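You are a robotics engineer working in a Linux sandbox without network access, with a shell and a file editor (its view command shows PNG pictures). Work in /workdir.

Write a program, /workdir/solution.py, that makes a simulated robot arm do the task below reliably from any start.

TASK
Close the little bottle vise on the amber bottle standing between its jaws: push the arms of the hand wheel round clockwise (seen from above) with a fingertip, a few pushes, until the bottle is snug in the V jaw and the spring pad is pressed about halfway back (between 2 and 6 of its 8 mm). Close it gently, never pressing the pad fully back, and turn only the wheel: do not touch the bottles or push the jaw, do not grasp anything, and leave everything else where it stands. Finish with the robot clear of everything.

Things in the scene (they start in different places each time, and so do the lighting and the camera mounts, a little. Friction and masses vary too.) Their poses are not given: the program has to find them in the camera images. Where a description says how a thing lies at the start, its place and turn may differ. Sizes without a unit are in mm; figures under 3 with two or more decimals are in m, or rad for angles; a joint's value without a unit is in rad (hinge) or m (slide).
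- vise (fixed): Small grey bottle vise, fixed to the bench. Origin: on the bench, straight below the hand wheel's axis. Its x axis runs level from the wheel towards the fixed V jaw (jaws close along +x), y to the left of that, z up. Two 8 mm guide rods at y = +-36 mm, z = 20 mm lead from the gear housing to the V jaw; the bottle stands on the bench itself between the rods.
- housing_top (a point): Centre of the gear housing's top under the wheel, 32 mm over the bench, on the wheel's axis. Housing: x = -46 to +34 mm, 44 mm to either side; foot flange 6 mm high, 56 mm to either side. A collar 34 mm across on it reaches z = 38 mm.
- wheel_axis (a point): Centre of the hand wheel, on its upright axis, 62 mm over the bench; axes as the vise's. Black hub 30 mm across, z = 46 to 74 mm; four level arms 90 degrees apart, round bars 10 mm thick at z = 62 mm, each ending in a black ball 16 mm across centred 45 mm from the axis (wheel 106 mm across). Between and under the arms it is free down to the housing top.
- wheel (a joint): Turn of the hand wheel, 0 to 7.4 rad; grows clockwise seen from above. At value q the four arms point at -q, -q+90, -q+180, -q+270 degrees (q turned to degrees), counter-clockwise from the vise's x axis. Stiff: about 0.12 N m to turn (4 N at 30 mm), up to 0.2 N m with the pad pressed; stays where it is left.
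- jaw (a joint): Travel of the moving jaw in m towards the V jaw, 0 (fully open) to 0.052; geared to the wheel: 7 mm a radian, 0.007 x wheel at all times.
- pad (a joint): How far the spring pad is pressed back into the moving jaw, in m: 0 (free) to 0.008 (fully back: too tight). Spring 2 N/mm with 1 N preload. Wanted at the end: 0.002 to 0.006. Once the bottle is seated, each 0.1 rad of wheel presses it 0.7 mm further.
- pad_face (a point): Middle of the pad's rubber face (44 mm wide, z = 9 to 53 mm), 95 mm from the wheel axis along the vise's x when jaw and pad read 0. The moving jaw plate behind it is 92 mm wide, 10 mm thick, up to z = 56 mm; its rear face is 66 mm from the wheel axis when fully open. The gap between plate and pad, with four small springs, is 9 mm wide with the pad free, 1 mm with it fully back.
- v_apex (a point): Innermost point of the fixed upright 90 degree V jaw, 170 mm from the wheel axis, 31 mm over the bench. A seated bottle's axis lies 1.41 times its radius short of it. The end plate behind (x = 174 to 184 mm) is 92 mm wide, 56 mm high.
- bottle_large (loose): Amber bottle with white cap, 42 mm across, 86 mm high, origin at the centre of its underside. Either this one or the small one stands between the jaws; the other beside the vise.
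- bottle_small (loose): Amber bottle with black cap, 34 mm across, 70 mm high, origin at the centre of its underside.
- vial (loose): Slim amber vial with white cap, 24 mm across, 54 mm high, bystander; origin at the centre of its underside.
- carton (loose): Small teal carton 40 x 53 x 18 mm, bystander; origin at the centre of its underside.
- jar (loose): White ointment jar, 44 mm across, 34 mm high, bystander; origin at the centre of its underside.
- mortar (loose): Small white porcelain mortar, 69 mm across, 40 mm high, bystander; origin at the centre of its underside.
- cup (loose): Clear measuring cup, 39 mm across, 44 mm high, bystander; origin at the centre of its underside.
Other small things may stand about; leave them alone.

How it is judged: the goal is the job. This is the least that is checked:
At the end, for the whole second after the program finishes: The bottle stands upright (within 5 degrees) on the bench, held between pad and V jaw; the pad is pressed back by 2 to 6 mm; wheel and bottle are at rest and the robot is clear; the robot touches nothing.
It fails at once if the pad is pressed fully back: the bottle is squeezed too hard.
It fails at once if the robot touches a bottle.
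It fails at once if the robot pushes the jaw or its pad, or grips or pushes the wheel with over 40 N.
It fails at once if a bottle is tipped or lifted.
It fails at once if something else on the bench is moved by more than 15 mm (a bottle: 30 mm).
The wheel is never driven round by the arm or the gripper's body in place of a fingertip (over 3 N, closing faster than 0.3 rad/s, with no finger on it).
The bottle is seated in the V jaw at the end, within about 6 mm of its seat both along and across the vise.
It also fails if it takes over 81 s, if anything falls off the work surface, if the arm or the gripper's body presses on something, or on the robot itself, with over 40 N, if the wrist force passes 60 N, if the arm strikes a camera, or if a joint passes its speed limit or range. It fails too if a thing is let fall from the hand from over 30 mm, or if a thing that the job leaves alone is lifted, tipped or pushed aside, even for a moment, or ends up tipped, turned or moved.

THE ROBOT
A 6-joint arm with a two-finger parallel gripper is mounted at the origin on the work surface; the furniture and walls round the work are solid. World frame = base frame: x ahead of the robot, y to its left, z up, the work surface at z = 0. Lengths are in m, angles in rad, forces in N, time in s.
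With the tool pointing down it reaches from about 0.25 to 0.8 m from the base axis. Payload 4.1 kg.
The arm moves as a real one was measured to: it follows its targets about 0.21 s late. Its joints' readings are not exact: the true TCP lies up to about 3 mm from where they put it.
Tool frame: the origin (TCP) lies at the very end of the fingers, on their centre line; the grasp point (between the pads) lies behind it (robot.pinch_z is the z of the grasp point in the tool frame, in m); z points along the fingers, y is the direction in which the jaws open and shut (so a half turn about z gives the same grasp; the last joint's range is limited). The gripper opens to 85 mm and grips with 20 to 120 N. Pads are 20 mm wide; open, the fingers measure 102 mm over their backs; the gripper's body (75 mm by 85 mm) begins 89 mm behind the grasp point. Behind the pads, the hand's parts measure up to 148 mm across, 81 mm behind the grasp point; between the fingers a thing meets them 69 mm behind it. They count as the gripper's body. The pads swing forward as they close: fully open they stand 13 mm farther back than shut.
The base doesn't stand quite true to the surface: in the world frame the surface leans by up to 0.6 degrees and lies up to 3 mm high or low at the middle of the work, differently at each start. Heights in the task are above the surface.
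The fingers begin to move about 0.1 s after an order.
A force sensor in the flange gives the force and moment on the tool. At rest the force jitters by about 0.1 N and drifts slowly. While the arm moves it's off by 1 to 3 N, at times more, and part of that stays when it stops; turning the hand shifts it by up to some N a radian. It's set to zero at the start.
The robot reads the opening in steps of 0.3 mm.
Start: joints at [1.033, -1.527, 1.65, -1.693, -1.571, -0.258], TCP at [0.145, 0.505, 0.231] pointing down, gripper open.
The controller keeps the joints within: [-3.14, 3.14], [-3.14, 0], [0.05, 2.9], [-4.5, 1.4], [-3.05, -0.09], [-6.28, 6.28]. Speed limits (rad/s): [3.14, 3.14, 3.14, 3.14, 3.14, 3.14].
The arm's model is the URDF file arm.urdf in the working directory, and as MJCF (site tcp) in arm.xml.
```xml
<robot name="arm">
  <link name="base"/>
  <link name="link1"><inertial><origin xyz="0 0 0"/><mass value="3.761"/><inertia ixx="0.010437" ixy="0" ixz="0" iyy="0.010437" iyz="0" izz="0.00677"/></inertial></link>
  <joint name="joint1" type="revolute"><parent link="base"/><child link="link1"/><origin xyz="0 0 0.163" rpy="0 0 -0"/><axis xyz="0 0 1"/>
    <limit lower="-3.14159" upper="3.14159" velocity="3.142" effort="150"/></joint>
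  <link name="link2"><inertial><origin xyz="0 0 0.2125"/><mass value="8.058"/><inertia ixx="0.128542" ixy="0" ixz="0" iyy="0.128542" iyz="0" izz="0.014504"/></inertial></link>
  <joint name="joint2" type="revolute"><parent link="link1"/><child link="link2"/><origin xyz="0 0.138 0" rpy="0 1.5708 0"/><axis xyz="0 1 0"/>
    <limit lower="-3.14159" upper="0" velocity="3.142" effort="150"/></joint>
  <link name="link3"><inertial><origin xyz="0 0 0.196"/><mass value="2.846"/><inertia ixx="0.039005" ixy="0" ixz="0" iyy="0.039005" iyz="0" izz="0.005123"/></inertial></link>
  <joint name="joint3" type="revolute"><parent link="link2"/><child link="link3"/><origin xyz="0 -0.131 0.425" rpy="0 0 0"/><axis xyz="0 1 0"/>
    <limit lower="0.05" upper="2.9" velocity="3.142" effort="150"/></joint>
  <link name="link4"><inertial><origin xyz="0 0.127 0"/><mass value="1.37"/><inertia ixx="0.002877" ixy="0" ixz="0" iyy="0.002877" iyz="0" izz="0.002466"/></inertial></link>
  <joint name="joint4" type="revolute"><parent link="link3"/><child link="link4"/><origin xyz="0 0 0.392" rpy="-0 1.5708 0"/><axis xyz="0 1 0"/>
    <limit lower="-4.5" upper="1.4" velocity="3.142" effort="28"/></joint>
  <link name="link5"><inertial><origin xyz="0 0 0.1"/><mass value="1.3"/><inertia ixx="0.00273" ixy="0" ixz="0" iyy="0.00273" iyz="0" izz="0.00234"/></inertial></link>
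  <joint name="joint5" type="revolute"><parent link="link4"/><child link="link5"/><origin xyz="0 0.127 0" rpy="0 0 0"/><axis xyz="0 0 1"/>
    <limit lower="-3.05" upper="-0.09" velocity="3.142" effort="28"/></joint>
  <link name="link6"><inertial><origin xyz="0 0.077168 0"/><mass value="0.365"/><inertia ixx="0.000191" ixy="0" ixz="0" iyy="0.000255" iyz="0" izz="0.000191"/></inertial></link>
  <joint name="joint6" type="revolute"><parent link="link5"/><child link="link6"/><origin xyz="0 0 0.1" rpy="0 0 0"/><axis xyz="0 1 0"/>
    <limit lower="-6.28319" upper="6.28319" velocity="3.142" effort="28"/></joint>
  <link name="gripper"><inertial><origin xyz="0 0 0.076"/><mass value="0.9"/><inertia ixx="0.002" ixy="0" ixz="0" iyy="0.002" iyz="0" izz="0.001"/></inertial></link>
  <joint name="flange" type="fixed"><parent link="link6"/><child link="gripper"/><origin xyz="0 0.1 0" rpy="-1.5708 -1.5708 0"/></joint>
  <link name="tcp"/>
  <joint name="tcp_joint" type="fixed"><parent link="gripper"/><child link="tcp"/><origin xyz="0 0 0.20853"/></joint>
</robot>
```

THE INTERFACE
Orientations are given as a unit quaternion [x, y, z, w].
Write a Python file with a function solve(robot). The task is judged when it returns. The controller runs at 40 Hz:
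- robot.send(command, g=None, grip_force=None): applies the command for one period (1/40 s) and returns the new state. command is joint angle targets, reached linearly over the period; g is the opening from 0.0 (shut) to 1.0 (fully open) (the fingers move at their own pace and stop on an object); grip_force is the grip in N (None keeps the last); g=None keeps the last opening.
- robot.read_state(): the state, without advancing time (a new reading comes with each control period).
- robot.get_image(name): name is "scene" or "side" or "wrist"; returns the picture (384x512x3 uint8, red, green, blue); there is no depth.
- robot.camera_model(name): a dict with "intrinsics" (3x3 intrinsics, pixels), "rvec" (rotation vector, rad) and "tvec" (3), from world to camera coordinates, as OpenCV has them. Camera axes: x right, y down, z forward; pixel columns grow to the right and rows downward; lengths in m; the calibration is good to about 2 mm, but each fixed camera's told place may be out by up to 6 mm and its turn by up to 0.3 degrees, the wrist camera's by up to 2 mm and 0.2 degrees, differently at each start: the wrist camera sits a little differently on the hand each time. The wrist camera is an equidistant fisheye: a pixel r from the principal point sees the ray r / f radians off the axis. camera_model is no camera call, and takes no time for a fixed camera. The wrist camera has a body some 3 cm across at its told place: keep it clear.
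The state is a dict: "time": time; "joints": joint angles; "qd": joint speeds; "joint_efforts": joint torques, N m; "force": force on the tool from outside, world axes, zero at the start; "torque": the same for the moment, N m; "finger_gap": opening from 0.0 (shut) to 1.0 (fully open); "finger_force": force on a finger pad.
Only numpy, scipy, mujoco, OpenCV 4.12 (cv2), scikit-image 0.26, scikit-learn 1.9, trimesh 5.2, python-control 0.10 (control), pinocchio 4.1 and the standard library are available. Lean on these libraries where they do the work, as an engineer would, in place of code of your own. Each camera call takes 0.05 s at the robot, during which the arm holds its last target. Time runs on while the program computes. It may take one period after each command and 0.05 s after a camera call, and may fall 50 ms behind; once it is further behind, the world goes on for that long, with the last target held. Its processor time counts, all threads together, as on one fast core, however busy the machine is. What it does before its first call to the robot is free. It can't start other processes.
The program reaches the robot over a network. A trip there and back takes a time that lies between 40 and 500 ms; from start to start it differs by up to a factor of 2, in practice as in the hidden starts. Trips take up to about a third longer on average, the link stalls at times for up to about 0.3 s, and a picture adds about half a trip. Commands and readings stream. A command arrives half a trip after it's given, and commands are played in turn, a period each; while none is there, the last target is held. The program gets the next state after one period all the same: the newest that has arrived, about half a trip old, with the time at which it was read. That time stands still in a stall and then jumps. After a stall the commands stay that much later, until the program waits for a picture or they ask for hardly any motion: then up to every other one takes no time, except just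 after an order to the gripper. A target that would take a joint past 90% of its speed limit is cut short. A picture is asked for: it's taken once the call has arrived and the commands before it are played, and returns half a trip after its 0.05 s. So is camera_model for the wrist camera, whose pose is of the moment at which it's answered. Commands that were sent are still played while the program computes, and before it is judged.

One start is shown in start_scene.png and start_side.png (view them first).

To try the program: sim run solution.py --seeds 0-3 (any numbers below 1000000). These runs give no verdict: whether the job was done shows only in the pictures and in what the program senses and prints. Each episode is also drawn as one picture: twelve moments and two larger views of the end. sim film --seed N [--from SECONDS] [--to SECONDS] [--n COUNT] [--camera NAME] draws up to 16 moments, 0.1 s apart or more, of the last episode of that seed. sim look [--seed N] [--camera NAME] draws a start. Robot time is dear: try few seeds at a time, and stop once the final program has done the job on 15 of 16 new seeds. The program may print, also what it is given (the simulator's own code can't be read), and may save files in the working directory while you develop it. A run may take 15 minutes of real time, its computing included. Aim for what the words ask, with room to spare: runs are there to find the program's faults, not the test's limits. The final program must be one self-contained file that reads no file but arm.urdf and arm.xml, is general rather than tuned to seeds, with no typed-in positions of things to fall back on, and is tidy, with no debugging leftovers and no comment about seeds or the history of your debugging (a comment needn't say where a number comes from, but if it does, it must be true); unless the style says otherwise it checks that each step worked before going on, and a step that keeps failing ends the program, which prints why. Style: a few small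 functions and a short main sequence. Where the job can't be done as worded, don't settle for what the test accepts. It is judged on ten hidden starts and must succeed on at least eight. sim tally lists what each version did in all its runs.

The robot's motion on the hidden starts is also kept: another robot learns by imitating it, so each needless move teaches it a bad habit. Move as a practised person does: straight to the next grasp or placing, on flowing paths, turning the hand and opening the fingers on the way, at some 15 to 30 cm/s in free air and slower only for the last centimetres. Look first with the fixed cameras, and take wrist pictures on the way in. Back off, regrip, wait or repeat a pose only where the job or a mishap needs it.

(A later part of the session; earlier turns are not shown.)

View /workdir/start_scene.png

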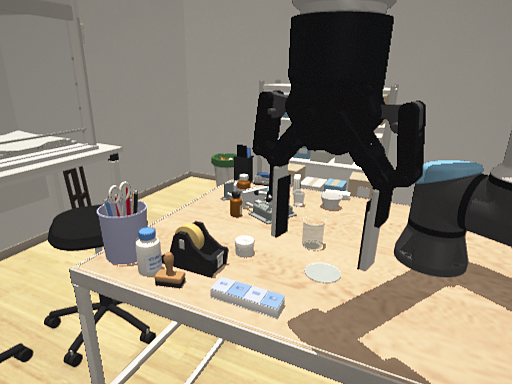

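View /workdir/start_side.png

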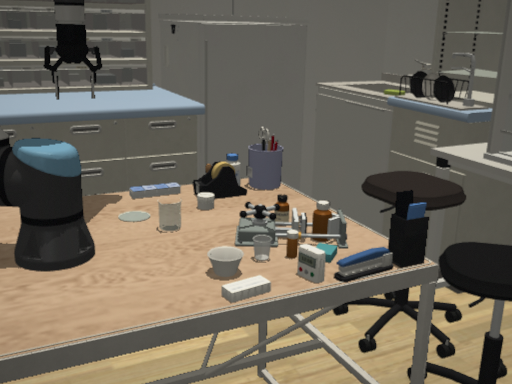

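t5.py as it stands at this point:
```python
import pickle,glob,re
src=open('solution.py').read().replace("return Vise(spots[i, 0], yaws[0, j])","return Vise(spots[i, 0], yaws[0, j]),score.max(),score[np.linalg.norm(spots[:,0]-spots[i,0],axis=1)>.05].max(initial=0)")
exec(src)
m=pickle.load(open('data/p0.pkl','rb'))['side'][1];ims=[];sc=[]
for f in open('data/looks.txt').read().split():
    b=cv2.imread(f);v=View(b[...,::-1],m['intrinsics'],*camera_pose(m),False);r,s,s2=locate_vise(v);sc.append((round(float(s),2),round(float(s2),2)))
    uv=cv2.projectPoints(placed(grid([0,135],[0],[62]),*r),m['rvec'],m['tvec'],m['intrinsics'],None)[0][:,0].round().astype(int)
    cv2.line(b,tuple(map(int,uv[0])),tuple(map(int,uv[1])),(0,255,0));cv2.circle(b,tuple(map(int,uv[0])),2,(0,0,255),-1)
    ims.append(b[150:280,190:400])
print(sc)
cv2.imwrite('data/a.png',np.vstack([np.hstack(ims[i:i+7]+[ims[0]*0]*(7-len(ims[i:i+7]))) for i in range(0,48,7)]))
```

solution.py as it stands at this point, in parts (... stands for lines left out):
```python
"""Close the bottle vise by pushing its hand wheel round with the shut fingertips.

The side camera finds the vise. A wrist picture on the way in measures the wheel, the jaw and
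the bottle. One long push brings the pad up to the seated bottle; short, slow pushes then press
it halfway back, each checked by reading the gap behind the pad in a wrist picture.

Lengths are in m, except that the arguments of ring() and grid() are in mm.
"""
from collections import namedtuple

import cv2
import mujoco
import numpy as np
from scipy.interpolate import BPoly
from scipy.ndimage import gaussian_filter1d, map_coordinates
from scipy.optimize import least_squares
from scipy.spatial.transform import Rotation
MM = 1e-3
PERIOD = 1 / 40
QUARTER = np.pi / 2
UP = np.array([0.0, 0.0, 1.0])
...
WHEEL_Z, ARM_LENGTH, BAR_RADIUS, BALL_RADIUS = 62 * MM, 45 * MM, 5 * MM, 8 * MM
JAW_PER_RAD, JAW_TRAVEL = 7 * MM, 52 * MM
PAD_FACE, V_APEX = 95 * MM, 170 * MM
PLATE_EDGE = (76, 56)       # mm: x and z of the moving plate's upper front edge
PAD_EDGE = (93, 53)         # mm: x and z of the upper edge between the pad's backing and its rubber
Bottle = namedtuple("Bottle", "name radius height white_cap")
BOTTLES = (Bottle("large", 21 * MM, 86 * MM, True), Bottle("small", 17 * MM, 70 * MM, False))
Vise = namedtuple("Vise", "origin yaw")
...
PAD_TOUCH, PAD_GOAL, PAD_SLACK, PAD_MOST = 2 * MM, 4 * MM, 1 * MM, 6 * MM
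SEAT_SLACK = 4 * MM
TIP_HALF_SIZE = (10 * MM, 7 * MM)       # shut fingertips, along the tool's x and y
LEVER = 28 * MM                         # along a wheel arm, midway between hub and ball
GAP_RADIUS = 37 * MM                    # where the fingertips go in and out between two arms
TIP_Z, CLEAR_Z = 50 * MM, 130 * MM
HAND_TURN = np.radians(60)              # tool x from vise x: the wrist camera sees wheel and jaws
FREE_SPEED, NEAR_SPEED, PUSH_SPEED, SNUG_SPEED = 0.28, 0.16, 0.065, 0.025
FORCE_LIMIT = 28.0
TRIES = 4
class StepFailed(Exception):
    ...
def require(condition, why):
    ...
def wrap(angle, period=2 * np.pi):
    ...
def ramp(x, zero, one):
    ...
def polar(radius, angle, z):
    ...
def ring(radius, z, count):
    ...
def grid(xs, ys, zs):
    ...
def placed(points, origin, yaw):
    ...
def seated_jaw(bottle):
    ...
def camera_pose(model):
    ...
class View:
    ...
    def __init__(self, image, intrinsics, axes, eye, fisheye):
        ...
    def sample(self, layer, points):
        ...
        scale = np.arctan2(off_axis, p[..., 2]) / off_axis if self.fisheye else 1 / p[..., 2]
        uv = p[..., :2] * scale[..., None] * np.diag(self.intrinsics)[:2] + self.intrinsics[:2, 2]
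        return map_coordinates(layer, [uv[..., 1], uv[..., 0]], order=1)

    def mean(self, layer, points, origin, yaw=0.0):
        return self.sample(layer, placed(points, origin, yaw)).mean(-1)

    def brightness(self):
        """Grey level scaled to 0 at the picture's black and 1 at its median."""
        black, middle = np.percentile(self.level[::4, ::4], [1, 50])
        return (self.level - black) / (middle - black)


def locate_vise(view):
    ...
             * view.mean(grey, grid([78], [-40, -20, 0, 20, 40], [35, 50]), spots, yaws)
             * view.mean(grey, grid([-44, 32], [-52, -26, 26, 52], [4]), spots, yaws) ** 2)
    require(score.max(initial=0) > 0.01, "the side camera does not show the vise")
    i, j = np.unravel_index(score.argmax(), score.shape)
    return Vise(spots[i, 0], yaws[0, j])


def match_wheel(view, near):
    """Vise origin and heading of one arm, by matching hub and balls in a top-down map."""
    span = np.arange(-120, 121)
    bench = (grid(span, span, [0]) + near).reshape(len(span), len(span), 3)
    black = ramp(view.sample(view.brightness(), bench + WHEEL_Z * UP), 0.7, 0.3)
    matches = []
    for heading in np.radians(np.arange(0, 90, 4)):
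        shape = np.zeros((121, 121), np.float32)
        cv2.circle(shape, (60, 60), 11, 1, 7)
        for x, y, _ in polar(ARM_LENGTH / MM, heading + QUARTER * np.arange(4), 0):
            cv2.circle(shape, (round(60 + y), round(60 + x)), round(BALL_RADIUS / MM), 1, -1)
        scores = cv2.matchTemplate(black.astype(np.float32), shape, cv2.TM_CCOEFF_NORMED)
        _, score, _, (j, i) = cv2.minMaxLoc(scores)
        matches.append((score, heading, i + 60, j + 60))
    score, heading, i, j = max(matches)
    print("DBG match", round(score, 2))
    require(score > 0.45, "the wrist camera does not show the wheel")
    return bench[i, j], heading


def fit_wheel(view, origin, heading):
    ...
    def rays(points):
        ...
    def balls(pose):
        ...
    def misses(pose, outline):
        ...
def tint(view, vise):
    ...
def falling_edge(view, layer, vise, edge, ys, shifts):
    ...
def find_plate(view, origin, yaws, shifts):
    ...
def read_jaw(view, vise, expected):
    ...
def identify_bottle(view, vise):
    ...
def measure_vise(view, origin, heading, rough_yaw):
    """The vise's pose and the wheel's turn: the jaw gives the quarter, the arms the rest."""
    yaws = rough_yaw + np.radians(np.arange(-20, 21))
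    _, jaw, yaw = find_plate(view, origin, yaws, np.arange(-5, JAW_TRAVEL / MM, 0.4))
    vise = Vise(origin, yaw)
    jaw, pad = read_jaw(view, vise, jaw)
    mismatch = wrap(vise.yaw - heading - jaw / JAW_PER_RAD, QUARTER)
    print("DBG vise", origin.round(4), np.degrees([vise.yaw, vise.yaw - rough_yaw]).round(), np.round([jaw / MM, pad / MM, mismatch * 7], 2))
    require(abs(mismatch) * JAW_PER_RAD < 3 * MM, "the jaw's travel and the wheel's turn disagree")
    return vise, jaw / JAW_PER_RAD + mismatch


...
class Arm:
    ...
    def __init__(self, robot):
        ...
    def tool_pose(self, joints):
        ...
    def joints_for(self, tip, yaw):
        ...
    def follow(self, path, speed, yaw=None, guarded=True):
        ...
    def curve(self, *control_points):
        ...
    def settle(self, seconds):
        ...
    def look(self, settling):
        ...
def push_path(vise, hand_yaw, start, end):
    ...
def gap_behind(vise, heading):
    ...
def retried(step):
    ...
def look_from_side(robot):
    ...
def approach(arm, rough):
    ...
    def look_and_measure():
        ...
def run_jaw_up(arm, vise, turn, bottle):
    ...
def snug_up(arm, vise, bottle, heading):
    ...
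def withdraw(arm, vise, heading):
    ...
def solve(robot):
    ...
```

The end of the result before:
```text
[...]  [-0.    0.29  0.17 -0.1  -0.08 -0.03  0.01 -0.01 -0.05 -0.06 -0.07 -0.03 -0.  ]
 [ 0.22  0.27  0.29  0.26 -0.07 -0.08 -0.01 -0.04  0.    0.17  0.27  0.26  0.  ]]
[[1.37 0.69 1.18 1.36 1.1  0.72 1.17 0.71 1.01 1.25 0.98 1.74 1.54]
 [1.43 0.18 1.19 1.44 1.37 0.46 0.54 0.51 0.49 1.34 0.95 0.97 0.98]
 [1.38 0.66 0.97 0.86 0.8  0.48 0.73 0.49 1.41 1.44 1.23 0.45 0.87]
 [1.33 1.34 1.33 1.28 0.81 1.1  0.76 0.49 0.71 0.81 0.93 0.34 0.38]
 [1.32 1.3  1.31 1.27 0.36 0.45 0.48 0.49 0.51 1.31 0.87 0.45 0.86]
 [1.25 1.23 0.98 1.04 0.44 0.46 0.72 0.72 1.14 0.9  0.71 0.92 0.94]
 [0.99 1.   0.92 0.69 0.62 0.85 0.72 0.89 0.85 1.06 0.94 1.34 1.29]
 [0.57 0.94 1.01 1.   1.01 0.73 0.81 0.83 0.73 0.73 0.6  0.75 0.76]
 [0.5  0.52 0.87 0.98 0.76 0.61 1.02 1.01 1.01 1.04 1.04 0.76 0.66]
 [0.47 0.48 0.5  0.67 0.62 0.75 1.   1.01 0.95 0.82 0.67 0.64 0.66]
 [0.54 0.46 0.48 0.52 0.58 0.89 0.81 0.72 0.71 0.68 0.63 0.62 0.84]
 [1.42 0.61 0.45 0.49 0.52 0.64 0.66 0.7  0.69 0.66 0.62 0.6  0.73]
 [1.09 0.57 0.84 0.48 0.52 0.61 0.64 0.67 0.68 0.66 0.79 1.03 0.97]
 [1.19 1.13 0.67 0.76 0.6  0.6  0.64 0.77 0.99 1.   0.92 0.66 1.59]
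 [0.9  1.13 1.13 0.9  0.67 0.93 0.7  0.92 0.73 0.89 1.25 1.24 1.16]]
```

```bash
cd /workdir; python - <<'E'
s=open('solution.py').read()
def sub(a,b,new):
    global s
    i=s.index(a);j=s.index(b,i);s=s[:i]+new+s[j:]
def rep(a,b):
    global s
    assert a in s,a
    s=s.replace(a,b)
sub("\n    def brightness","def match_wheel",'''

def colour_classes(view):
    """How much each pixel looks like black plastic, grey metal, the bench and amber glass."""
    warmth = view.warmth - np.median(view.warmth[::4, ::4])
    shade = view.level / (cv2.blur(view.level, (81, 81)) + 1)
    lit = ramp(shade, 0.3, 0.55)
    black = ramp(warmth, 0.4, 0.25) * ramp(shade, 0.8, 0.4)
    grey = ramp(warmth, -0.45, -0.3) * ramp(warmth, 0.25, 0.12) * lit
    wood = ramp(warmth, 0.12, 0.25) * ramp(warmth, 0.65, 0.45) * lit
    return black, grey, wood, ramp(warmth, 0.4, 0.6)


def locate_vise(view):
    """Rough pose from a fixed camera: a black hub on a grey housing, grey jaws round a bottle."""
    black, grey, wood, amber = colour_classes(view)
    spots = grid(np.arange(-800, 801, 8), np.arange(-800, 801, 8), [0])
    reach = np.linalg.norm(spots, axis=1)
    spots = spots[(reach > 0.25) & (reach < 0.8)]
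    spots = spots[view.mean(black, grid([0], [0], [52, 62, 70]), spots) > 0.1]
    spots = spots[view.mean(amber, ring(135, 50, 36), spots) > 0.02]
    housing = (view.mean(black, np.r_[ring(11, 54, 6), ring(11, 68, 6)], spots)
               * view.mean(grey, np.r_[ring(34, 4, 10), ring(34, 26, 10)], spots) ** 2
               * view.mean(wood, ring(85, 0, 16), spots))

    best = np.argsort(-housing)[:120]
    spots, yaws = spots[best, None], np.radians(np.arange(-180, 180, 5))[None]
    flange = grid([-44, 32], [-52, -26, 26, 52], [4])
    rods = grid(np.arange(45, 175, 16), [-36, 36], [20])
    plate = grid([76], [-40, -20, 0, 20, 40], [15, 35, 50])
    end_plate = grid([178], [-42, -28, 28, 42], [5, 25, 50])
    shoulder = grid([125, 135, 145], [0], [48, 54])
    score = housing[best, None] ** 2 * view.mean(amber, shoulder, spots, yaws)
    for part in (flange, rods, plate, end_plate):
        score *= view.mean(grey, part, spots, yaws) ** 3
    require(score.max(initial=0) > 2e-4, "the side camera does not show the vise")
    i, j = np.unravel_index(score.argmax(), score.shape)
    return Vise(spots[i, 0], yaws[0, j])


''')
rep("""    black = ramp(view.sample(view.brightness(), bench + WHEEL_Z * UP), 0.4""".replace("0.4","0.7")+", 0.3)\n","""    darkest, middle = np.percentile(view.level[::4, ::4], [1, 50])
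    level = view.sample(view.level, bench + WHEEL_Z * UP)
    black = ramp((level - darkest) / (middle - darkest), 0.7, 0.3)
""")
rep("score > 0.45","score > 0.35")
rep("np.arange(-20, 21)","np.arange(-25, 26)")
open('solution.py','w').write(s)
s=open('t5.py').read()
s=s.replace("score[np.linalg.norm(spots[:,0]-spots[i,0],axis=1)>.05].max(initial=0)","score[(np.linalg.norm(spots[:,0]-spots[i,0],axis=1)>.05)[:,None]|(abs(yaws-yaws[0,j])>.36)].max(initial=0)")
s=s.replace("sc.append((round(float(s),2),round(float(s2),2)))","sc.append((s,s/s2))").replace("print(sc)","sc=np.array(sc);print(np.sort(sc[:,0])[:8],np.sort(sc[:,1])[:8],np.argsort(sc[:,1])[:8])")
s=s[:s.index("cv2.imwrite")]+"cv2.imwrite('data/a.png',np.vstack([np.hstack(ims[i:i+10]) for i in range(0,100,10)]))"
s=s.replace("b[150:280,190:400]","b[160:270,210:390]")
open('t5.py','w').write(s)
E
time python t5.py; python - <<'E'
import pickle,glob,time
from solution import *
for f in sorted(glob.glob('data/r_*')):
    d=pickle.load(open(f,'rb'))
    t=time.process_time();r=locate_vise(View(*d['views'][0]));print(((r.origin-d['vise'][0])*1000).round(),np.degrees(r.yaw-d['vise'][1]).round(),round(time.process_time()-t,2))
E
```

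View /workdir/data/a.png

```text
[0.00309064 0.00373136 0.00722618 0.00841233 0.00863886 0.00904466
 0.01162584 0.01170111] [1.5444264 2.0046008 2.0599008 2.10718   3.2933314 3.6820056 4.1748834
 4.8359284] [ 2 83 15 92 48 98 61 36]
[ -2. -11.   2.] -5.0 0.15
[-4.  1. -1.] -6.0 0.15
[-11. -18.   4.] 1.0 0.15
[-2. -8.  3.] -5.0 0.14
[ 2. 23.  2.] -6.0 0.14
[-0. 15.  4.] 2.0 0.17
[-12.  -2.  -0.] 3.0 0.16
[-3.  9.  6.] 9.0 0.15
[-10. -19.   5.] 1.0 0.16
[-6. -2.  1.] 2.0 0.15
[-10.  -5.   3.] -2.0 0.14
[-1.  7.  6.] 9.0 0.15

real	0m15.391s
user	0m13.985s
sys	0m1.982s
```

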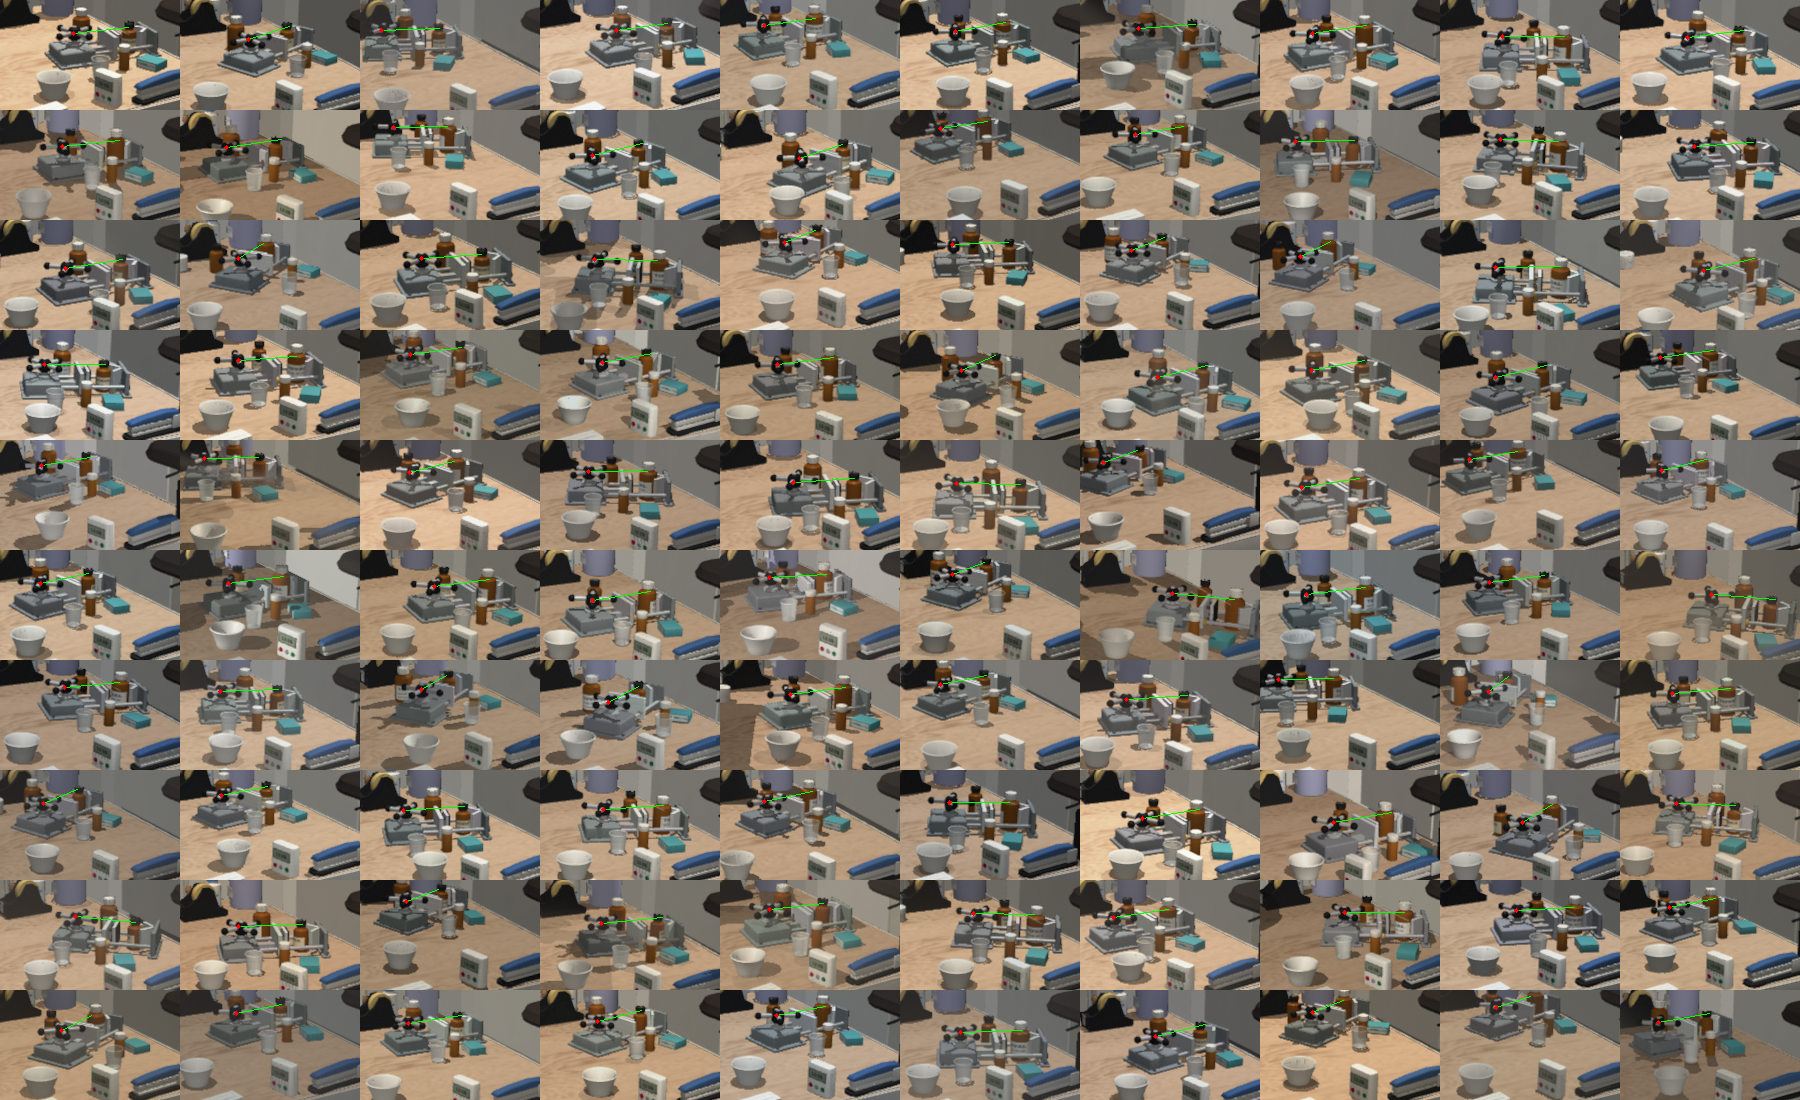

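```bash
cd /workdir; cat solution.py tail.py > dev.py; sim run dev.py --seeds 111,156,168,199
```

```text
seed 111: ran (12.2 s, 0.24 s of it while the program computed)
  peaks (forces smoothed over 0.04 s; joint_speed as a share of its limit): {'wrist_N': 9.01, 'joint_speed': 0.24}
  printed:
    DBG match 0.71
    DBG fit [0.9 7.5] 0.9411764705882353
    DBG clarity 0.26 0.29
    DBG vise [0.4426 0.0217 0.0009] [0. 0.] [5.8  0.3  0.66]
    DBG bottle [0.001 0.557]
    DBG clarity 0.36 0.37
    jaw 34.7 mm, pad 1.2 mm, 0.5 mm from the seat
    DBG clarity 0.35 0.36
    jaw 37.4 mm, pad 3.7 mm, 0.3 mm from the seat
    the small bottle is snug in the vise
    CHECK rough err [13. 18. -1.]
    DBG match 0.47
    DBG fit [-0.9  7.5] 0.9411764705882353
    DBG clarity 0.51 0.31
    DBG vise [ 0.4425  0.0228 -0.0009] [0. 0.] [38.2   3.8   0.64]
    CHECK pad implied by wheel angle (large, small) [np.float64(14.5), np.float64(4.9)]
    data/r_1799215610564063807.pkl
seed 156: ran (12.22 s, 0.17 s of it while the program computed)
  peaks (forces smoothed over 0.04 s; joint_speed as a share of its limit): {'wrist_N': 9.07, 'joint_speed': 0.25}
  printed:
    DBG match 0.87
    DBG fit [-2.1  7.4] 1.0
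    DBG clarity 0.31 0.38
    DBG vise [ 0.4956 -0.0677 -0.0021] [-44.   1.] [1.8 0.1 0.4]
    DBG bottle [0.667 0.004]
    DBG clarity 0.61 0.51
    jaw 24.8 mm, pad 0.9 mm, 0.4 mm from the seat
    DBG clarity 0.56 0.53
    jaw 27.5 mm, pad 3.4 mm, 0.2 mm from the seat
    the large bottle is snug in the vise
    CHECK rough err [ -8. -12.   2.]
    DBG match 0.6
    DBG fit [-3.1  7.3] 0.8529411764705882
    DBG clarity 0.64 0.41
    DBG vise [ 0.4965 -0.0662 -0.0031] [-44.   0.] [28.4   3.5   0.88]
    CHECK pad implied by wheel angle (large, small) [np.float64(5.0), np.float64(-4.7)]
    data/r_1799215611377672639.pkl
seed 168: ran (13.26 s, 0.23 s of it while the program computed)
  peaks (forces smoothed over 0.04 s; joint_speed as a share of its limit): {'wrist_N': 10.12, 'joint_speed': 0.32}
  printed:
    DBG match 0.81
    DBG fit [-0.6  7.6] 1.0
    DBG clarity 0.3 0.37
    DBG vise [ 0.4369 -0.0322 -0.0006] [40.  0.] [ 4.6  -0.2   0.36]
    DBG bottle [0.021 0.669]
    DBG clarity 0.34 0.45
    jaw 35.2 mm, pad 1.5 mm, 0.3 mm from the seat
    DBG clarity 0.3 0.45
    jaw 37.4 mm, pad 3.5 mm, 0.1 mm from the seat
    the small bottle is snug in the vise
    CHECK rough err [-21. -24.   1.]
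    DBG match 0.46
    DBG fit [-2.3  7.5] 0.9411764705882353
    DBG clarity 0.6 0.37
    DBG vise [ 0.4349 -0.0308 -0.0023] [41.  1.] [3.87e+01 3.70e+00 2.00e-02]
    CHECK pad implied by wheel angle (large, small) [np.float64(14.4), np.float64(4.8)]
    data/r_1799215613370944945.pkl
seed 199: ran (12.68 s, 0.32 s of it while the program computed)
  peaks (forces smoothed over 0.04 s; joint_speed as a share of its limit): {'wrist_N': 8.59, 'joint_speed': 0.25}
  printed:
    DBG match 0.82
    DBG fit [-2.2  7.7] 0.9411764705882353
    DBG clarity 0.32 0.35
    DBG vise [ 0.4301  0.0413 -0.0022] [5. 5.] [4.4  0.3  0.24]
    DBG bottle [0.027 0.642]
    DBG clarity 0.56 0.46
    jaw 35.0 mm, pad 1.1 mm, 0.1 mm from the seat
    DBG clarity 0.47 0.46
    jaw 37.7 mm, pad 3.6 mm, -0.1 mm from the seat
    the small bottle is snug in the vise
    CHECK rough err [ 2. 15.  2.]
    DBG match 0.49
    DBG fit [-2.1  7.5] 0.9117647058823529
    DBG clarity 0.62 0.38
    DBG vise [ 0.4298  0.0432 -0.0021] [5. 0.] [38.2   3.8   0.49]
    CHECK pad implied by wheel angle (large, small) [np.float64(14.4), np.float64(4.7)]
    data/r_1799215608523456704.pkl
seed 111 drawn, picture: /workdir/pics/film_23_111.png
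seed 156 drawn, picture: /workdir/pics/film_23_156.png
seed 168 drawn, picture: /workdir/pics/film_23_168.png
seed 199 drawn, picture: /workdir/pics/film_23_199.png
4 run
```

```bash
cd /workdir; sed -i '/print("DBG/d' solution.py; python - <<'E'
s=open('solution.py').read()
a='''    mismatch = wrap('''
s=s.replace(a,'''    require(abs(pad) < 2 * MM, "the pad does not show free")
'''+a)
s=s.replace("Lengths are in m, except that the arguments of ring() and grid() are in mm.","Lengths are in m, except for edges, shifts and the arguments of ring() and grid(), in mm.")
s=s.replace("""One long push brings the pad up to the seated bottle; short, slow pushes then press
it halfway back, each checked by reading the gap behind the pad in a wrist picture.""","""One long push seats the bottle; a short, slow one (more if needed) then presses the
pad halfway back. After every push a wrist picture shows how far back the pad is.""")
open('solution.py','w').write(s)
E
cat solution.py; sim run solution.py --seeds 2000-2007
```

```text
"""Close the bottle vise by pushing its hand wheel round with the shut fingertips.

The side camera finds the vise. A wrist picture on the way in measures the wheel, the jaw and
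the bottle. One long push seats the bottle; a short, slow one (more if needed) then presses the
pad halfway back. After every push a wrist picture shows how far back the pad is.

Lengths are in m, except for edges, shifts and the arguments of ring() and grid(), in mm.
"""
from collections import namedtuple

import cv2
import mujoco
import numpy as np
from scipy.interpolate import BPoly
from scipy.ndimage import gaussian_filter1d, map_coordinates
from scipy.optimize import least_squares
from scipy.spatial.transform import Rotation

MM = 1e-3
PERIOD = 1 / 40
QUARTER = np.pi / 2
UP = np.array([0.0, 0.0, 1.0])

# The vise, in its own frame, with the jaw open and the pad free.
WHEEL_Z, ARM_LENGTH, BAR_RADIUS, BALL_RADIUS = 62 * MM, 45 * MM, 5 * MM, 8 * MM
JAW_PER_RAD, JAW_TRAVEL = 7 * MM, 52 * MM
PAD_FACE, V_APEX = 95 * MM, 170 * MM
PLATE_EDGE = (76, 56)       # mm: x and z of the moving plate's upper front edge
PAD_EDGE = (93, 53)         # mm: x and z of the upper edge between the pad's backing and its rubber

Bottle = namedtuple("Bottle", "name radius height white_cap")
BOTTLES = (Bottle("large", 21 * MM, 86 * MM, True), Bottle("small", 17 * MM, 70 * MM, False))
Vise = namedtuple("Vise", "origin yaw")

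# The job.
PAD_TOUCH, PAD_GOAL, PAD_SLACK, PAD_MOST = 2 * MM, 4 * MM, 1 * MM, 6 * MM
SEAT_SLACK = 4 * MM
TIP_HALF_SIZE = (10 * MM, 7 * MM)       # shut fingertips, along the tool's x and y
LEVER = 28 * MM                         # along a wheel arm, midway between hub and ball
GAP_RADIUS = 37 * MM                    # where the fingertips go in and out between two arms
TIP_Z, CLEAR_Z = 50 * MM, 130 * MM
HAND_TURN = np.radians(60)              # tool x from vise x: the wrist camera sees wheel and jaws
FREE_SPEED, NEAR_SPEED, PUSH_SPEED, SNUG_SPEED = 0.28, 0.16, 0.065, 0.025
FORCE_LIMIT = 28.0
TRIES = 4


class StepFailed(Exception):
    """A step did not work; the message says why."""


def require(condition, why):
    if not condition:
        raise StepFailed(why)


# ---------------------------------------------------------------- geometry

def wrap(angle, period=2 * np.pi):
    return (angle + period / 2) % period - period / 2


def ramp(x, zero, one):
    return np.clip((x - zero) / (one - zero), 0, 1)


def polar(radius, angle, z):
    return np.stack(np.broadcast_arrays(radius * np.cos(angle), radius * np.sin(angle), z), -1)


def ring(radius, z, count):
    return polar(radius, np.linspace(0, 2 * np.pi, count, endpoint=False), z) * MM


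def grid(xs, ys, zs):
    return np.stack(np.meshgrid(xs, ys, zs, indexing="ij"), -1).reshape(-1, 3) * MM


def placed(points, origin, yaw):
    """World positions of points given in an upright frame; origin and yaw may be batches."""
    c, s = np.cos(yaw)[..., None], np.sin(yaw)[..., None]
    x, y, z = points.T
    turned = np.stack(np.broadcast_arrays(c * x - s * y, s * x + c * y, z), -1)
    return turned + origin[..., None, :]


def seated_jaw(bottle):
    """Jaw travel at which the free pad just touches the seated bottle."""
    return V_APEX - (1 + np.sqrt(2)) * bottle.radius - PAD_FACE


# ---------------------------------------------------------------- seeing

def camera_pose(model):
    """Camera-to-world rotation and camera position."""
    axes = Rotation.from_rotvec(model["rvec"]).as_matrix().T
    return axes, -axes @ model["tvec"]


class View:
    """A picture that can be sampled at world points."""

    def __init__(self, image, intrinsics, axes, eye, fisheye):
        self.intrinsics, self.axes, self.eye, self.fisheye = intrinsics, axes, eye, fisheye
        rgb = image.astype(np.float32)
        self.level, self.red, self.blue = rgb.mean(2), rgb[..., 0], rgb[..., 2]
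        self.warmth = np.log((self.red + 8) / (self.blue + 8))

    def sample(self, layer, points):
        p = (points - self.eye) @ self.axes
        off_axis = np.hypot(p[..., 0], p[..., 1]) + 1e-12
        scale = np.arctan2(off_axis, p[..., 2]) / off_axis if self.fisheye else 1 / p[..., 2]
        uv = p[..., :2] * scale[..., None] * np.diag(self.intrinsics)[:2] + self.intrinsics[:2, 2]
        return map_coordinates(layer, [uv[..., 1], uv[..., 0]], order=1)

    def mean(self, layer, points, origin, yaw=0.0):
        return self.sample(layer, placed(points, origin, yaw)).mean(-1)


def colour_classes(view):
    """How much each pixel looks like black plastic, grey metal, the bench and amber glass."""
    warmth = view.warmth - np.median(view.warmth[::4, ::4])
    shade = view.level / (cv2.blur(view.level, (81, 81)) + 1)
    lit = ramp(shade, 0.3, 0.55)
    black = ramp(warmth, 0.4, 0.25) * ramp(shade, 0.8, 0.4)
    grey = ramp(warmth, -0.45, -0.3) * ramp(warmth, 0.25, 0.12) * lit
    wood = ramp(warmth, 0.12, 0.25) * ramp(warmth, 0.65, 0.45) * lit
    return black, grey, wood, ramp(warmth, 0.4, 0.6)


def locate_vise(view):
    """Rough pose from a fixed camera: a black hub on a grey housing, grey jaws round a bottle."""
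    black, grey, wood, amber = colour_classes(view)
    spots = grid(np.arange(-800, 801, 8), np.arange(-800, 801, 8), [0])
    reach = np.linalg.norm(spots, axis=1)
    spots = spots[(reach > 0.25) & (reach < 0.8)]
    spots = spots[view.mean(black, grid([0], [0], [52, 62, 70]), spots) > 0.1]
    spots = spots[view.mean(amber, ring(135, 50, 36), spots) > 0.02]
    housing = (view.mean(black, np.r_[ring(11, 54, 6), ring(11, 68, 6)], spots)
               * view.mean(grey, np.r_[ring(34, 4, 10), ring(34, 26, 10)], spots) ** 2
               * view.mean(wood, ring(85, 0, 16), spots))

    best = np.argsort(-housing)[:120]
    spots, yaws = spots[best, None], np.radians(np.arange(-180, 180, 5))[None]
    flange = grid([-44, 32], [-52, -26, 26, 52], [4])
    rods = grid(np.arange(45, 175, 16), [-36, 36], [20])
    plate = grid([76], [-40, -20, 0, 20, 40], [15, 35, 50])
    end_plate = grid([178], [-42, -28, 28, 42], [5, 25, 50])
    shoulder = grid([125, 135, 145], [0], [48, 54])
    score = housing[best, None] ** 2 * view.mean(amber, shoulder, spots, yaws)
    for part in (flange, rods, plate, end_plate):
        score *= view.mean(grey, part, spots, yaws) ** 3
    require(score.max(initial=0) > 2e-4, "the side camera does not show the vise")
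    i, j = np.unravel_index(score.argmax(), score.shape)
    return Vise(spots[i, 0], yaws[0, j])


def match_wheel(view, near):
    """Vise origin and heading of one arm, by matching hub and balls in a top-down map."""
    span = np.arange(-120, 121)
    bench = (grid(span, span, [0]) + near).reshape(len(span), len(span), 3)
    darkest, middle = np.percentile(view.level[::4, ::4], [1, 50])
    level = view.sample(view.level, bench + WHEEL_Z * UP)
    black = ramp((level - darkest) / (middle - darkest), 0.7, 0.3)
    matches = []
    for heading in np.radians(np.arange(0, 90, 4)):
        shape = np.zeros((121, 121), np.float32)
        cv2.circle(shape, (60, 60), 11, 1, 7)
        for x, y, _ in polar(ARM_LENGTH / MM, heading + QUARTER * np.arange(4), 0):
            cv2.circle(shape, (round(60 + y), round(60 + x)), round(BALL_RADIUS / MM), 1, -1)
        scores = cv2.matchTemplate(black.astype(np.float32), shape, cv2.TM_CCOEFF_NORMED)
        _, score, _, (j, i) = cv2.minMaxLoc(scores)
        matches.append((score, heading, i + 60, j + 60))
    score, heading, i, j = max(matches)
    require(score > 0.35, "the wrist camera does not show the wheel")
    return bench[i, j], heading


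def fit_wheel(view, origin, heading):
    """Refine the origin, height included, and the heading on the outlines of the four balls."""
    def rays(points):
        return (points - view.eye) / np.linalg.norm(points - view.eye, axis=-1, keepdims=True)

    def balls(pose):
        return pose[:3] + polar(ARM_LENGTH, pose[3] + QUARTER * np.arange(4), WHEEL_Z)[:, None]

    def misses(pose, outline):
        distance = np.linalg.norm(np.cross(balls(pose) - view.eye, outline), axis=-1)
        return (distance - pose[4]).ravel() / MM

    pose = np.r_[origin, heading, BALL_RADIUS]     # blur changes the balls' apparent radius
    for search in (3.5 * MM, 2 * MM):
        centres = balls(pose)
        around = pose[3] + QUARTER * np.arange(4)[:, None] + np.linspace(-2.0, 2.0, 17)
        outward = np.cross(rays(centres), np.cross(polar(1, around, 0), rays(centres)))
        radii = BALL_RADIUS + np.linspace(-search, search, 41)
        probes = centres[:, :, None] + outward[:, :, None] * radii[:, None]
        rise = gaussian_filter1d(view.sample(view.level, probes), 3, order=1, mode="nearest")
        outline = rays(centres + outward * radii[rise.argmax(-1), None])
        fit = least_squares(misses, pose, args=(outline,), loss="cauchy", f_scale=0.4)
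        pose = fit.x
    require(np.mean(abs(fit.fun) < 0.8) > 0.6 and abs(pose[2]) < 12 * MM,
            "the wheel's balls do not fit the picture")
    return pose[:3], pose[3]


def tint(view, vise):
    """Warmth of the picture's colours relative to the grey housing."""
    return view.warmth - np.median(view.sample(view.warmth, placed(ring(30, 32, 24), *vise)))


def falling_edge(view, layer, vise, edge, ys, shifts):
    """How steeply a layer falls along the vise's x at an edge, for each of its shifts (mm)."""
    points = placed(grid(edge[0] + shifts, ys, [edge[1]]), *vise)
    rows = view.sample(layer, points).reshape(len(shifts), len(ys))
    step = shifts[1] - shifts[0]
    return -gaussian_filter1d(rows.mean(1), 0.5 / step, order=1, mode="nearest") / step


def find_plate(view, origin, yaws, shifts):
    """Clarity of the moving plate's front edge, the jaw's travel and the vise's yaw, at their best.

    On both sides of the pad a colourless top face ends against the bench, in light or in shadow.
    """
    colour = abs(tint(view, Vise(origin, yaws[0])))
    whiteness = np.log(view.blue + 30) - 2 * colour.clip(max=0.5)
    colourless = ramp(colour, 0.3, 0.15)
    found = []
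    for yaw in yaws:
        clarity = 1.0
        for ys in (np.arange(-43, -24, 3), np.arange(25, 44, 3)):
            top = placed(grid(PLATE_EDGE[0] - 4 + shifts, ys, [PLATE_EDGE[1]]), origin, yaw)
            fall = falling_edge(view, whiteness, Vise(origin, yaw), PLATE_EDGE, ys, shifts)
            clarity *= np.sqrt(fall.clip(0)) * view.sample(colourless, top).reshape(-1, len(ys)).mean(1)
        found.append((clarity.max(), shifts[clarity.argmax()] * MM, yaw))
    return max(found)


def read_jaw(view, vise, expected):
    """The jaw's travel, and how far the pad is pressed back."""
    shifts = expected / MM + np.arange(-5, 5, 0.1)
    plate_clarity, jaw, _ = find_plate(view, vise.origin, [vise.yaw], shifts)
    shifts = jaw / MM + np.arange(-8.5, 2.5, 0.1)
    fall = falling_edge(view, np.log(view.blue + 30), vise, PAD_EDGE, np.arange(-16, 17, 2), shifts)
    require(min(plate_clarity, fall.max()) > 0.06, "the jaw and its pad do not show clearly")
    return jaw, jaw - shifts[fall.argmax()] * MM


def identify_bottle(view, vise):
    """Which bottle stands between the jaws: its cap is lighter or darker than its amber shoulder."""
    warmth = tint(view, vise)
    amber, neutral = ramp(warmth, 0.45, 0.65), ramp(warmth, 0.35, 0.2)
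    between_jaws = placed(grid(np.arange(100, 170), np.arange(-28, 29), [55]), *vise)
    glass = between_jaws[view.sample(amber, between_jaws) > 0.8]
    require(len(glass) > 50, "no amber bottle shows between the jaws")
    tone = view.red / np.percentile(view.sample(view.red, glass), 85)

    spots = placed(grid(np.arange(110, 152, 2), np.arange(-16, 17, 2), [0]), *vise)
    scores = []
    for bottle in BOTTLES:
        radius, height = bottle.radius / MM, bottle.height / MM
        shade = ramp(tone, 0.8, 1.0) if bottle.white_cap else ramp(tone, 0.8, 0.65)
        cap = np.r_[ring(0.5 * radius, height, 12), ring(0.25 * radius, height, 6)]
        shoulder = ring(0.85 * radius, 0.75 * height, 24)
        scores.append(np.max(view.mean(neutral * shade, cap, spots) ** 3
                             * view.mean(amber, shoulder, spots)))
    require(max(scores) > max(0.15, 2 * min(scores)), "cannot tell which bottle is in the vise")
    return BOTTLES[np.argmax(scores)]


def measure_vise(view, origin, heading, rough_yaw):
    """The vise's pose and the wheel's turn: the jaw gives the quarter, the arms the rest."""
    yaws = rough_yaw + np.radians(np.arange(-25, 26))
    _, jaw, yaw = find_plate(view, origin, yaws, np.arange(-5, JAW_TRAVEL / MM, 0.4))
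    vise = Vise(origin, yaw)
    jaw, pad = read_jaw(view, vise, jaw)
    require(abs(pad) < 2 * MM, "the pad does not show free")
    mismatch = wrap(vise.yaw - heading - jaw / JAW_PER_RAD, QUARTER)
    require(abs(mismatch) * JAW_PER_RAD < 3 * MM, "the jaw's travel and the wheel's turn disagree")
    return vise, jaw / JAW_PER_RAD + mismatch


# ---------------------------------------------------------------- moving

class Arm:
    """Moves the downward-pointing tool along paths, and takes wrist pictures."""

    def __init__(self, robot):
        self.model = mujoco.MjModel.from_xml_path("arm.xml")
        self.data = mujoco.MjData(self.model)
        self.robot = robot
        self.joints = np.array(robot.read_state()["joints"])
        axes, self.tip = self.tool_pose(self.joints)
        self.yaw = np.arctan2(axes[1, 0], axes[0, 0])
        camera = robot.camera_model("wrist")
        camera_axes, eye = camera_pose(camera)
        self.intrinsics = camera["intrinsics"]
        self.mount = axes.T @ camera_axes, axes.T @ (eye - self.tip)

    def tool_pose(self, joints):
        self.data.qpos[:] = joints
        mujoco.mj_kinematics(self.model, self.data)
        site = self.data.site("tcp")
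        return site.xmat.reshape(3, 3).copy(), site.xpos.copy()

    def joints_for(self, tip, yaw):
        c, s = np.cos(yaw), np.sin(yaw)
        wanted = np.array([[c, s, 0], [s, -c, 0], [0, 0, -1]])
        joints, jacobian = self.joints.copy(), np.zeros((6, 6))
        for _ in range(10):
            axes, at = self.tool_pose(joints)
            error = np.r_[tip - at, Rotation.from_matrix(wanted @ axes.T).as_rotvec()]
            if abs(error).max() < 1e-6:
                return joints
            mujoco.mj_comPos(self.model, self.data)
            mujoco.mj_jacSite(self.model, self.data, jacobian[:3], jacobian[3:], 0)
            joints += np.linalg.solve(jacobian, error)
        raise StepFailed(f"the arm cannot reach {tip.round(3)}")

    def follow(self, path, speed, yaw=None, guarded=True):
        """Run along a dense path at the given speed (one, or one per point), easing in and out."""
        steps = np.linalg.norm(np.diff(path, axis=0), axis=1)
        along = np.r_[0, np.cumsum(steps)]
        clock = np.r_[0, np.cumsum(steps / np.broadcast_to(speed, len(path))[1:])]
        ticks = np.linspace(0, clock[-1], int(clock[-1] / PERIOD) + 2)
        ease = np.hanning(18)
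        travel = np.cumsum(np.convolve(np.diff(np.interp(ticks, clock, along)), ease / ease.sum()))
        first_yaw, turn = self.yaw, 0.0 if yaw is None else wrap(yaw - self.yaw)
        resting_force = self.robot.read_state()["force"]
        for distance in travel[1:-1]:
            self.tip = np.array([np.interp(distance, along, column) for column in path.T])
            self.yaw = first_yaw + turn * distance / along[-1]
            self.joints = self.joints_for(self.tip, self.yaw)
            state = self.robot.send(self.joints, g=0.0, grip_force=20)
            force = np.linalg.norm(state["force"] - resting_force)
            require(force < FORCE_LIMIT or not guarded, f"the fingers met {force:.0f} N")

    def curve(self, *control_points):
        """Bezier path from the present tool position."""
        return BPoly(np.array([self.tip, *control_points])[:, None], [0, 1])(np.linspace(0, 1, 60))

    def settle(self, seconds):
        for _ in range(round(seconds / PERIOD)):
            self.robot.send(self.joints)

    def look(self, settling):
        self.settle(settling)
        image = self.robot.get_image("wrist")
        axes, tip = self.tool_pose(self.robot.read_state()["joints"])
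        return View(image, self.intrinsics, axes @ self.mount[0], tip + axes @ self.mount[1], True)


def push_path(vise, hand_yaw, start, end):
    """Fingertip path that pushes a wheel arm clockwise from one heading to another.

    The hand does not turn, so the fingertips' reach towards the arm changes on the way round.
    """
    headings = np.linspace(start, end, 200)
    skew = hand_yaw - headings
    behind = BAR_RADIUS + TIP_HALF_SIZE[0] * abs(np.sin(skew)) + TIP_HALF_SIZE[1] * abs(np.cos(skew))
    return vise.origin + polar(LEVER, headings, TIP_Z) + polar(behind, headings + QUARTER, 0)


def gap_behind(vise, heading):
    """Fingertip position in the middle of the gap behind a wheel arm."""
    return vise.origin + polar(GAP_RADIUS, heading + QUARTER / 2, TIP_Z)


# ---------------------------------------------------------------- the steps

def retried(step):
    for tries_left in reversed(range(TRIES)):
        try:
            return step()
        except StepFailed as why:
            if not tries_left:
                raise
            print(f"trying again: {why}")


def look_from_side(robot):
    camera = robot.camera_model("side")
    return View(robot.get_image("side"), camera["intrinsics"], *camera_pose(camera), False)


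def approach(arm, rough):
    """Go over the wheel and measure the vise; look from another spot if that fails."""
    viewpoints = iter([(-30, -35), (0, -55), (30, -55), (30, -25)])

    def look_and_measure():
        x, y = next(viewpoints)
        above = placed(grid([x], [y], [CLEAR_Z / MM]), *rough)[0]
        bend = np.r_[(arm.tip + above)[:2] / 2, max(arm.tip[2], above[2])]
        arm.follow(arm.curve(bend, above), FREE_SPEED, rough.yaw + HAND_TURN)
        view = arm.look(settling=0.45)
        origin, heading = fit_wheel(view, *match_wheel(view, rough.origin))
        vise, turn = measure_vise(view, origin, heading, rough.yaw)
        return vise, turn, identify_bottle(view, vise)

    return retried(look_and_measure)


def run_jaw_up(arm, vise, turn, bottle):
    """Dip between two arms and push one round until the pad meets the seated bottle.

    Returns that arm's heading. The arm chosen is the one that ends against the fingertips'
    narrow side, where they have most room between hub and ball.
    """
    sweep = (seated_jaw(bottle) + PAD_TOUCH) / JAW_PER_RAD - turn
    require(sweep > 0, "the vise is already closed")
    best_end = arm.yaw - QUARTER + 0.15
    end = best_end + wrap(vise.yaw - turn - sweep - best_end, QUARTER)
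    gap = gap_behind(vise, end + sweep)
    over_gap = gap + 30 * MM * UP
    push = push_path(vise, arm.yaw, end + sweep, end)
    descent = np.r_[arm.curve(gap + (CLEAR_Z - TIP_Z - 15 * MM) * UP, over_gap),
                    np.linspace(over_gap, gap, 12)[1:]]
    speeds = np.r_[np.interp(descent[:, 2] - gap[2], [15 * MM, 50 * MM], [PUSH_SPEED, NEAR_SPEED]),
                   np.interp(np.linspace(sweep, 0, len(push)), [0.1, 0.6], [SNUG_SPEED, PUSH_SPEED])]
    arm.follow(np.r_[descent, push], speeds)
    return end


def snug_up(arm, vise, bottle, heading):
    """Push on a little at a time until the pad reads about halfway back; returns the last heading."""
    jaw = seated_jaw(bottle) + PAD_TOUCH
    for pushes_left in reversed(range(TRIES)):
        jaw, pad = retried(lambda: read_jaw(arm.look(settling=0.2), vise, jaw))
        unseated = seated_jaw(bottle) - (jaw - pad)
        print(f"jaw {jaw / MM:.1f} mm, pad {pad / MM:.1f} mm, {unseated / MM:.1f} mm from the seat")
        require(pad < PAD_MOST, "the pad is pressed too far back")
        if pad > PAD_GOAL - PAD_SLACK:
            require(abs(unseated) < SEAT_SLACK, "the bottle is held, but not in its seat")
            return heading
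        require(pushes_left, "the pad does not go back")
        advance = PAD_GOAL - max(pad, 0)
        end = heading - advance / JAW_PER_RAD
        arm.follow(push_path(vise, arm.yaw, heading, end), SNUG_SPEED)
        jaw, heading = jaw + advance, end


def withdraw(arm, vise, heading):
    """Ease off the arm towards the middle of the gap, and rise clear."""
    gap = gap_behind(vise, heading)
    arm.follow(arm.curve(gap, gap, gap, gap + (CLEAR_Z - TIP_Z) * UP), NEAR_SPEED)


def solve(robot):
    arm = Arm(robot)
    try:
        rough = retried(lambda: locate_vise(look_from_side(robot)))
        vise, turn, bottle = approach(arm, rough)
        heading = run_jaw_up(arm, vise, turn, bottle)
        heading = snug_up(arm, vise, bottle, heading)
        withdraw(arm, vise, heading)
        print(f"the {bottle.name} bottle is snug in the vise")
    except StepFailed as why:
        print(f"stopped: {why}")
        if arm.tip[2] < CLEAR_Z - 20 * MM:
            arm.follow(arm.curve(np.r_[arm.tip[:2], CLEAR_Z]), PUSH_SPEED, guarded=False)
    arm.settle(0.25)
seed 2000: ran (11.04 s, 0.07 s of it while the program computed)
  peaks (forces smoothed over 0.04 s; joint_speed as a share of its limit): {'wrist_N': 8.77, 'joint_speed': 0.24}
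  printed:
    jaw 25.5 mm, pad 1.0 mm, -0.2 mm from the seat
    jaw 28.2 mm, pad 3.5 mm, -0.4 mm from the seat
    the large bottle is snug in the vise
seed 2001: ran (11.52 s, 0.09 s of it while the program computed)
  peaks (forces smoothed over 0.04 s; joint_speed as a share of its limit): {'wrist_N': 9.88, 'joint_speed': 0.28}
  printed:
    jaw 25.6 mm, pad 1.5 mm, 0.2 mm from the seat
    jaw 27.8 mm, pad 3.5 mm, 0.0 mm from the seat
    the large bottle is snug in the vise
seed 2002: ran (11.97 s, 0.07 s of it while the program computed)
  peaks (forces smoothed over 0.04 s; joint_speed as a share of its limit): {'wrist_N': 8.54, 'joint_speed': 0.25}
  printed:
    jaw 34.6 mm, pad 1.2 mm, 0.6 mm from the seat
    jaw 37.3 mm, pad 3.7 mm, 0.4 mm from the seat
    the small bottle is snug in the vise
seed 2003: ran (11.1 s, 0.13 s of it while the program computed)
  peaks (forces smoothed over 0.04 s; joint_speed as a share of its limit): {'wrist_N': 9.85, 'joint_speed': 0.28}
  printed:
    jaw 25.6 mm, pad 1.4 mm, 0.1 mm from the seat
    jaw 28.0 mm, pad 3.6 mm, -0.1 mm from the seat
    the large bottle is snug in the vise
seed 2004: ran (12.4 s, 0.11 s of it while the program computed)
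  peaks (forces smoothed over 0.04 s; joint_speed as a share of its limit): {'wrist_N': 8.74, 'joint_speed': 0.31}
  printed:
    jaw 34.9 mm, pad 1.2 mm, 0.3 mm from the seat
    jaw 37.4 mm, pad 3.4 mm, 0.0 mm from the seat
    the small bottle is snug in the vise
seed 2005: ran (12.74 s, 0.12 s of it while the program computed)
  peaks (forces smoothed over 0.04 s; joint_speed as a share of its limit): {'wrist_N': 9.17, 'joint_speed': 0.32}
  printed:
    jaw 34.9 mm, pad 0.7 mm, -0.2 mm from the seat
    jaw 38.1 mm, pad 3.6 mm, -0.5 mm from the seat
    the small bottle is snug in the vise
seed 2006: ran (12.24 s, 0.16 s of it while the program computed)
  peaks (forces smoothed over 0.04 s; joint_speed as a share of its limit): {'wrist_N': 9.07, 'joint_speed': 0.26}
  printed:
    jaw 34.4 mm, pad 1.0 mm, 0.6 mm from the seat
    jaw 37.5 mm, pad 3.8 mm, 0.3 mm from the seat
    the small bottle is snug in the vise
seed 2007: ran (12.61 s, 0.15 s of it while the program computed)
  peaks (forces smoothed over 0.04 s; joint_speed as a share of its limit): {'wrist_N': 9.66, 'joint_speed': 0.29}
  printed:
    jaw 34.7 mm, pad 1.1 mm, 0.4 mm from the seat
    jaw 37.4 mm, pad 3.6 mm, 0.2 mm from the seat
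    the small bottle is snug in the vise
seed 2000 drawn, picture: /workdir/pics/film_31_2000.png
seed 2001 drawn, picture: /workdir/pics/film_31_2001.png
seed 2002 drawn, picture: /workdir/pics/film_31_2002.png
seed 2003 drawn, picture: /workdir/pics/film_31_2003.png
seed 2004 drawn, picture: /workdir/pics/film_31_2004.png
seed 2005 drawn, picture: /workdir/pics/film_31_2005.png
seed 2006 drawn, picture: /workdir/pics/film_31_2006.png
seed 2007 drawn, picture: /workdir/pics/film_31_2007.png
8 run
```

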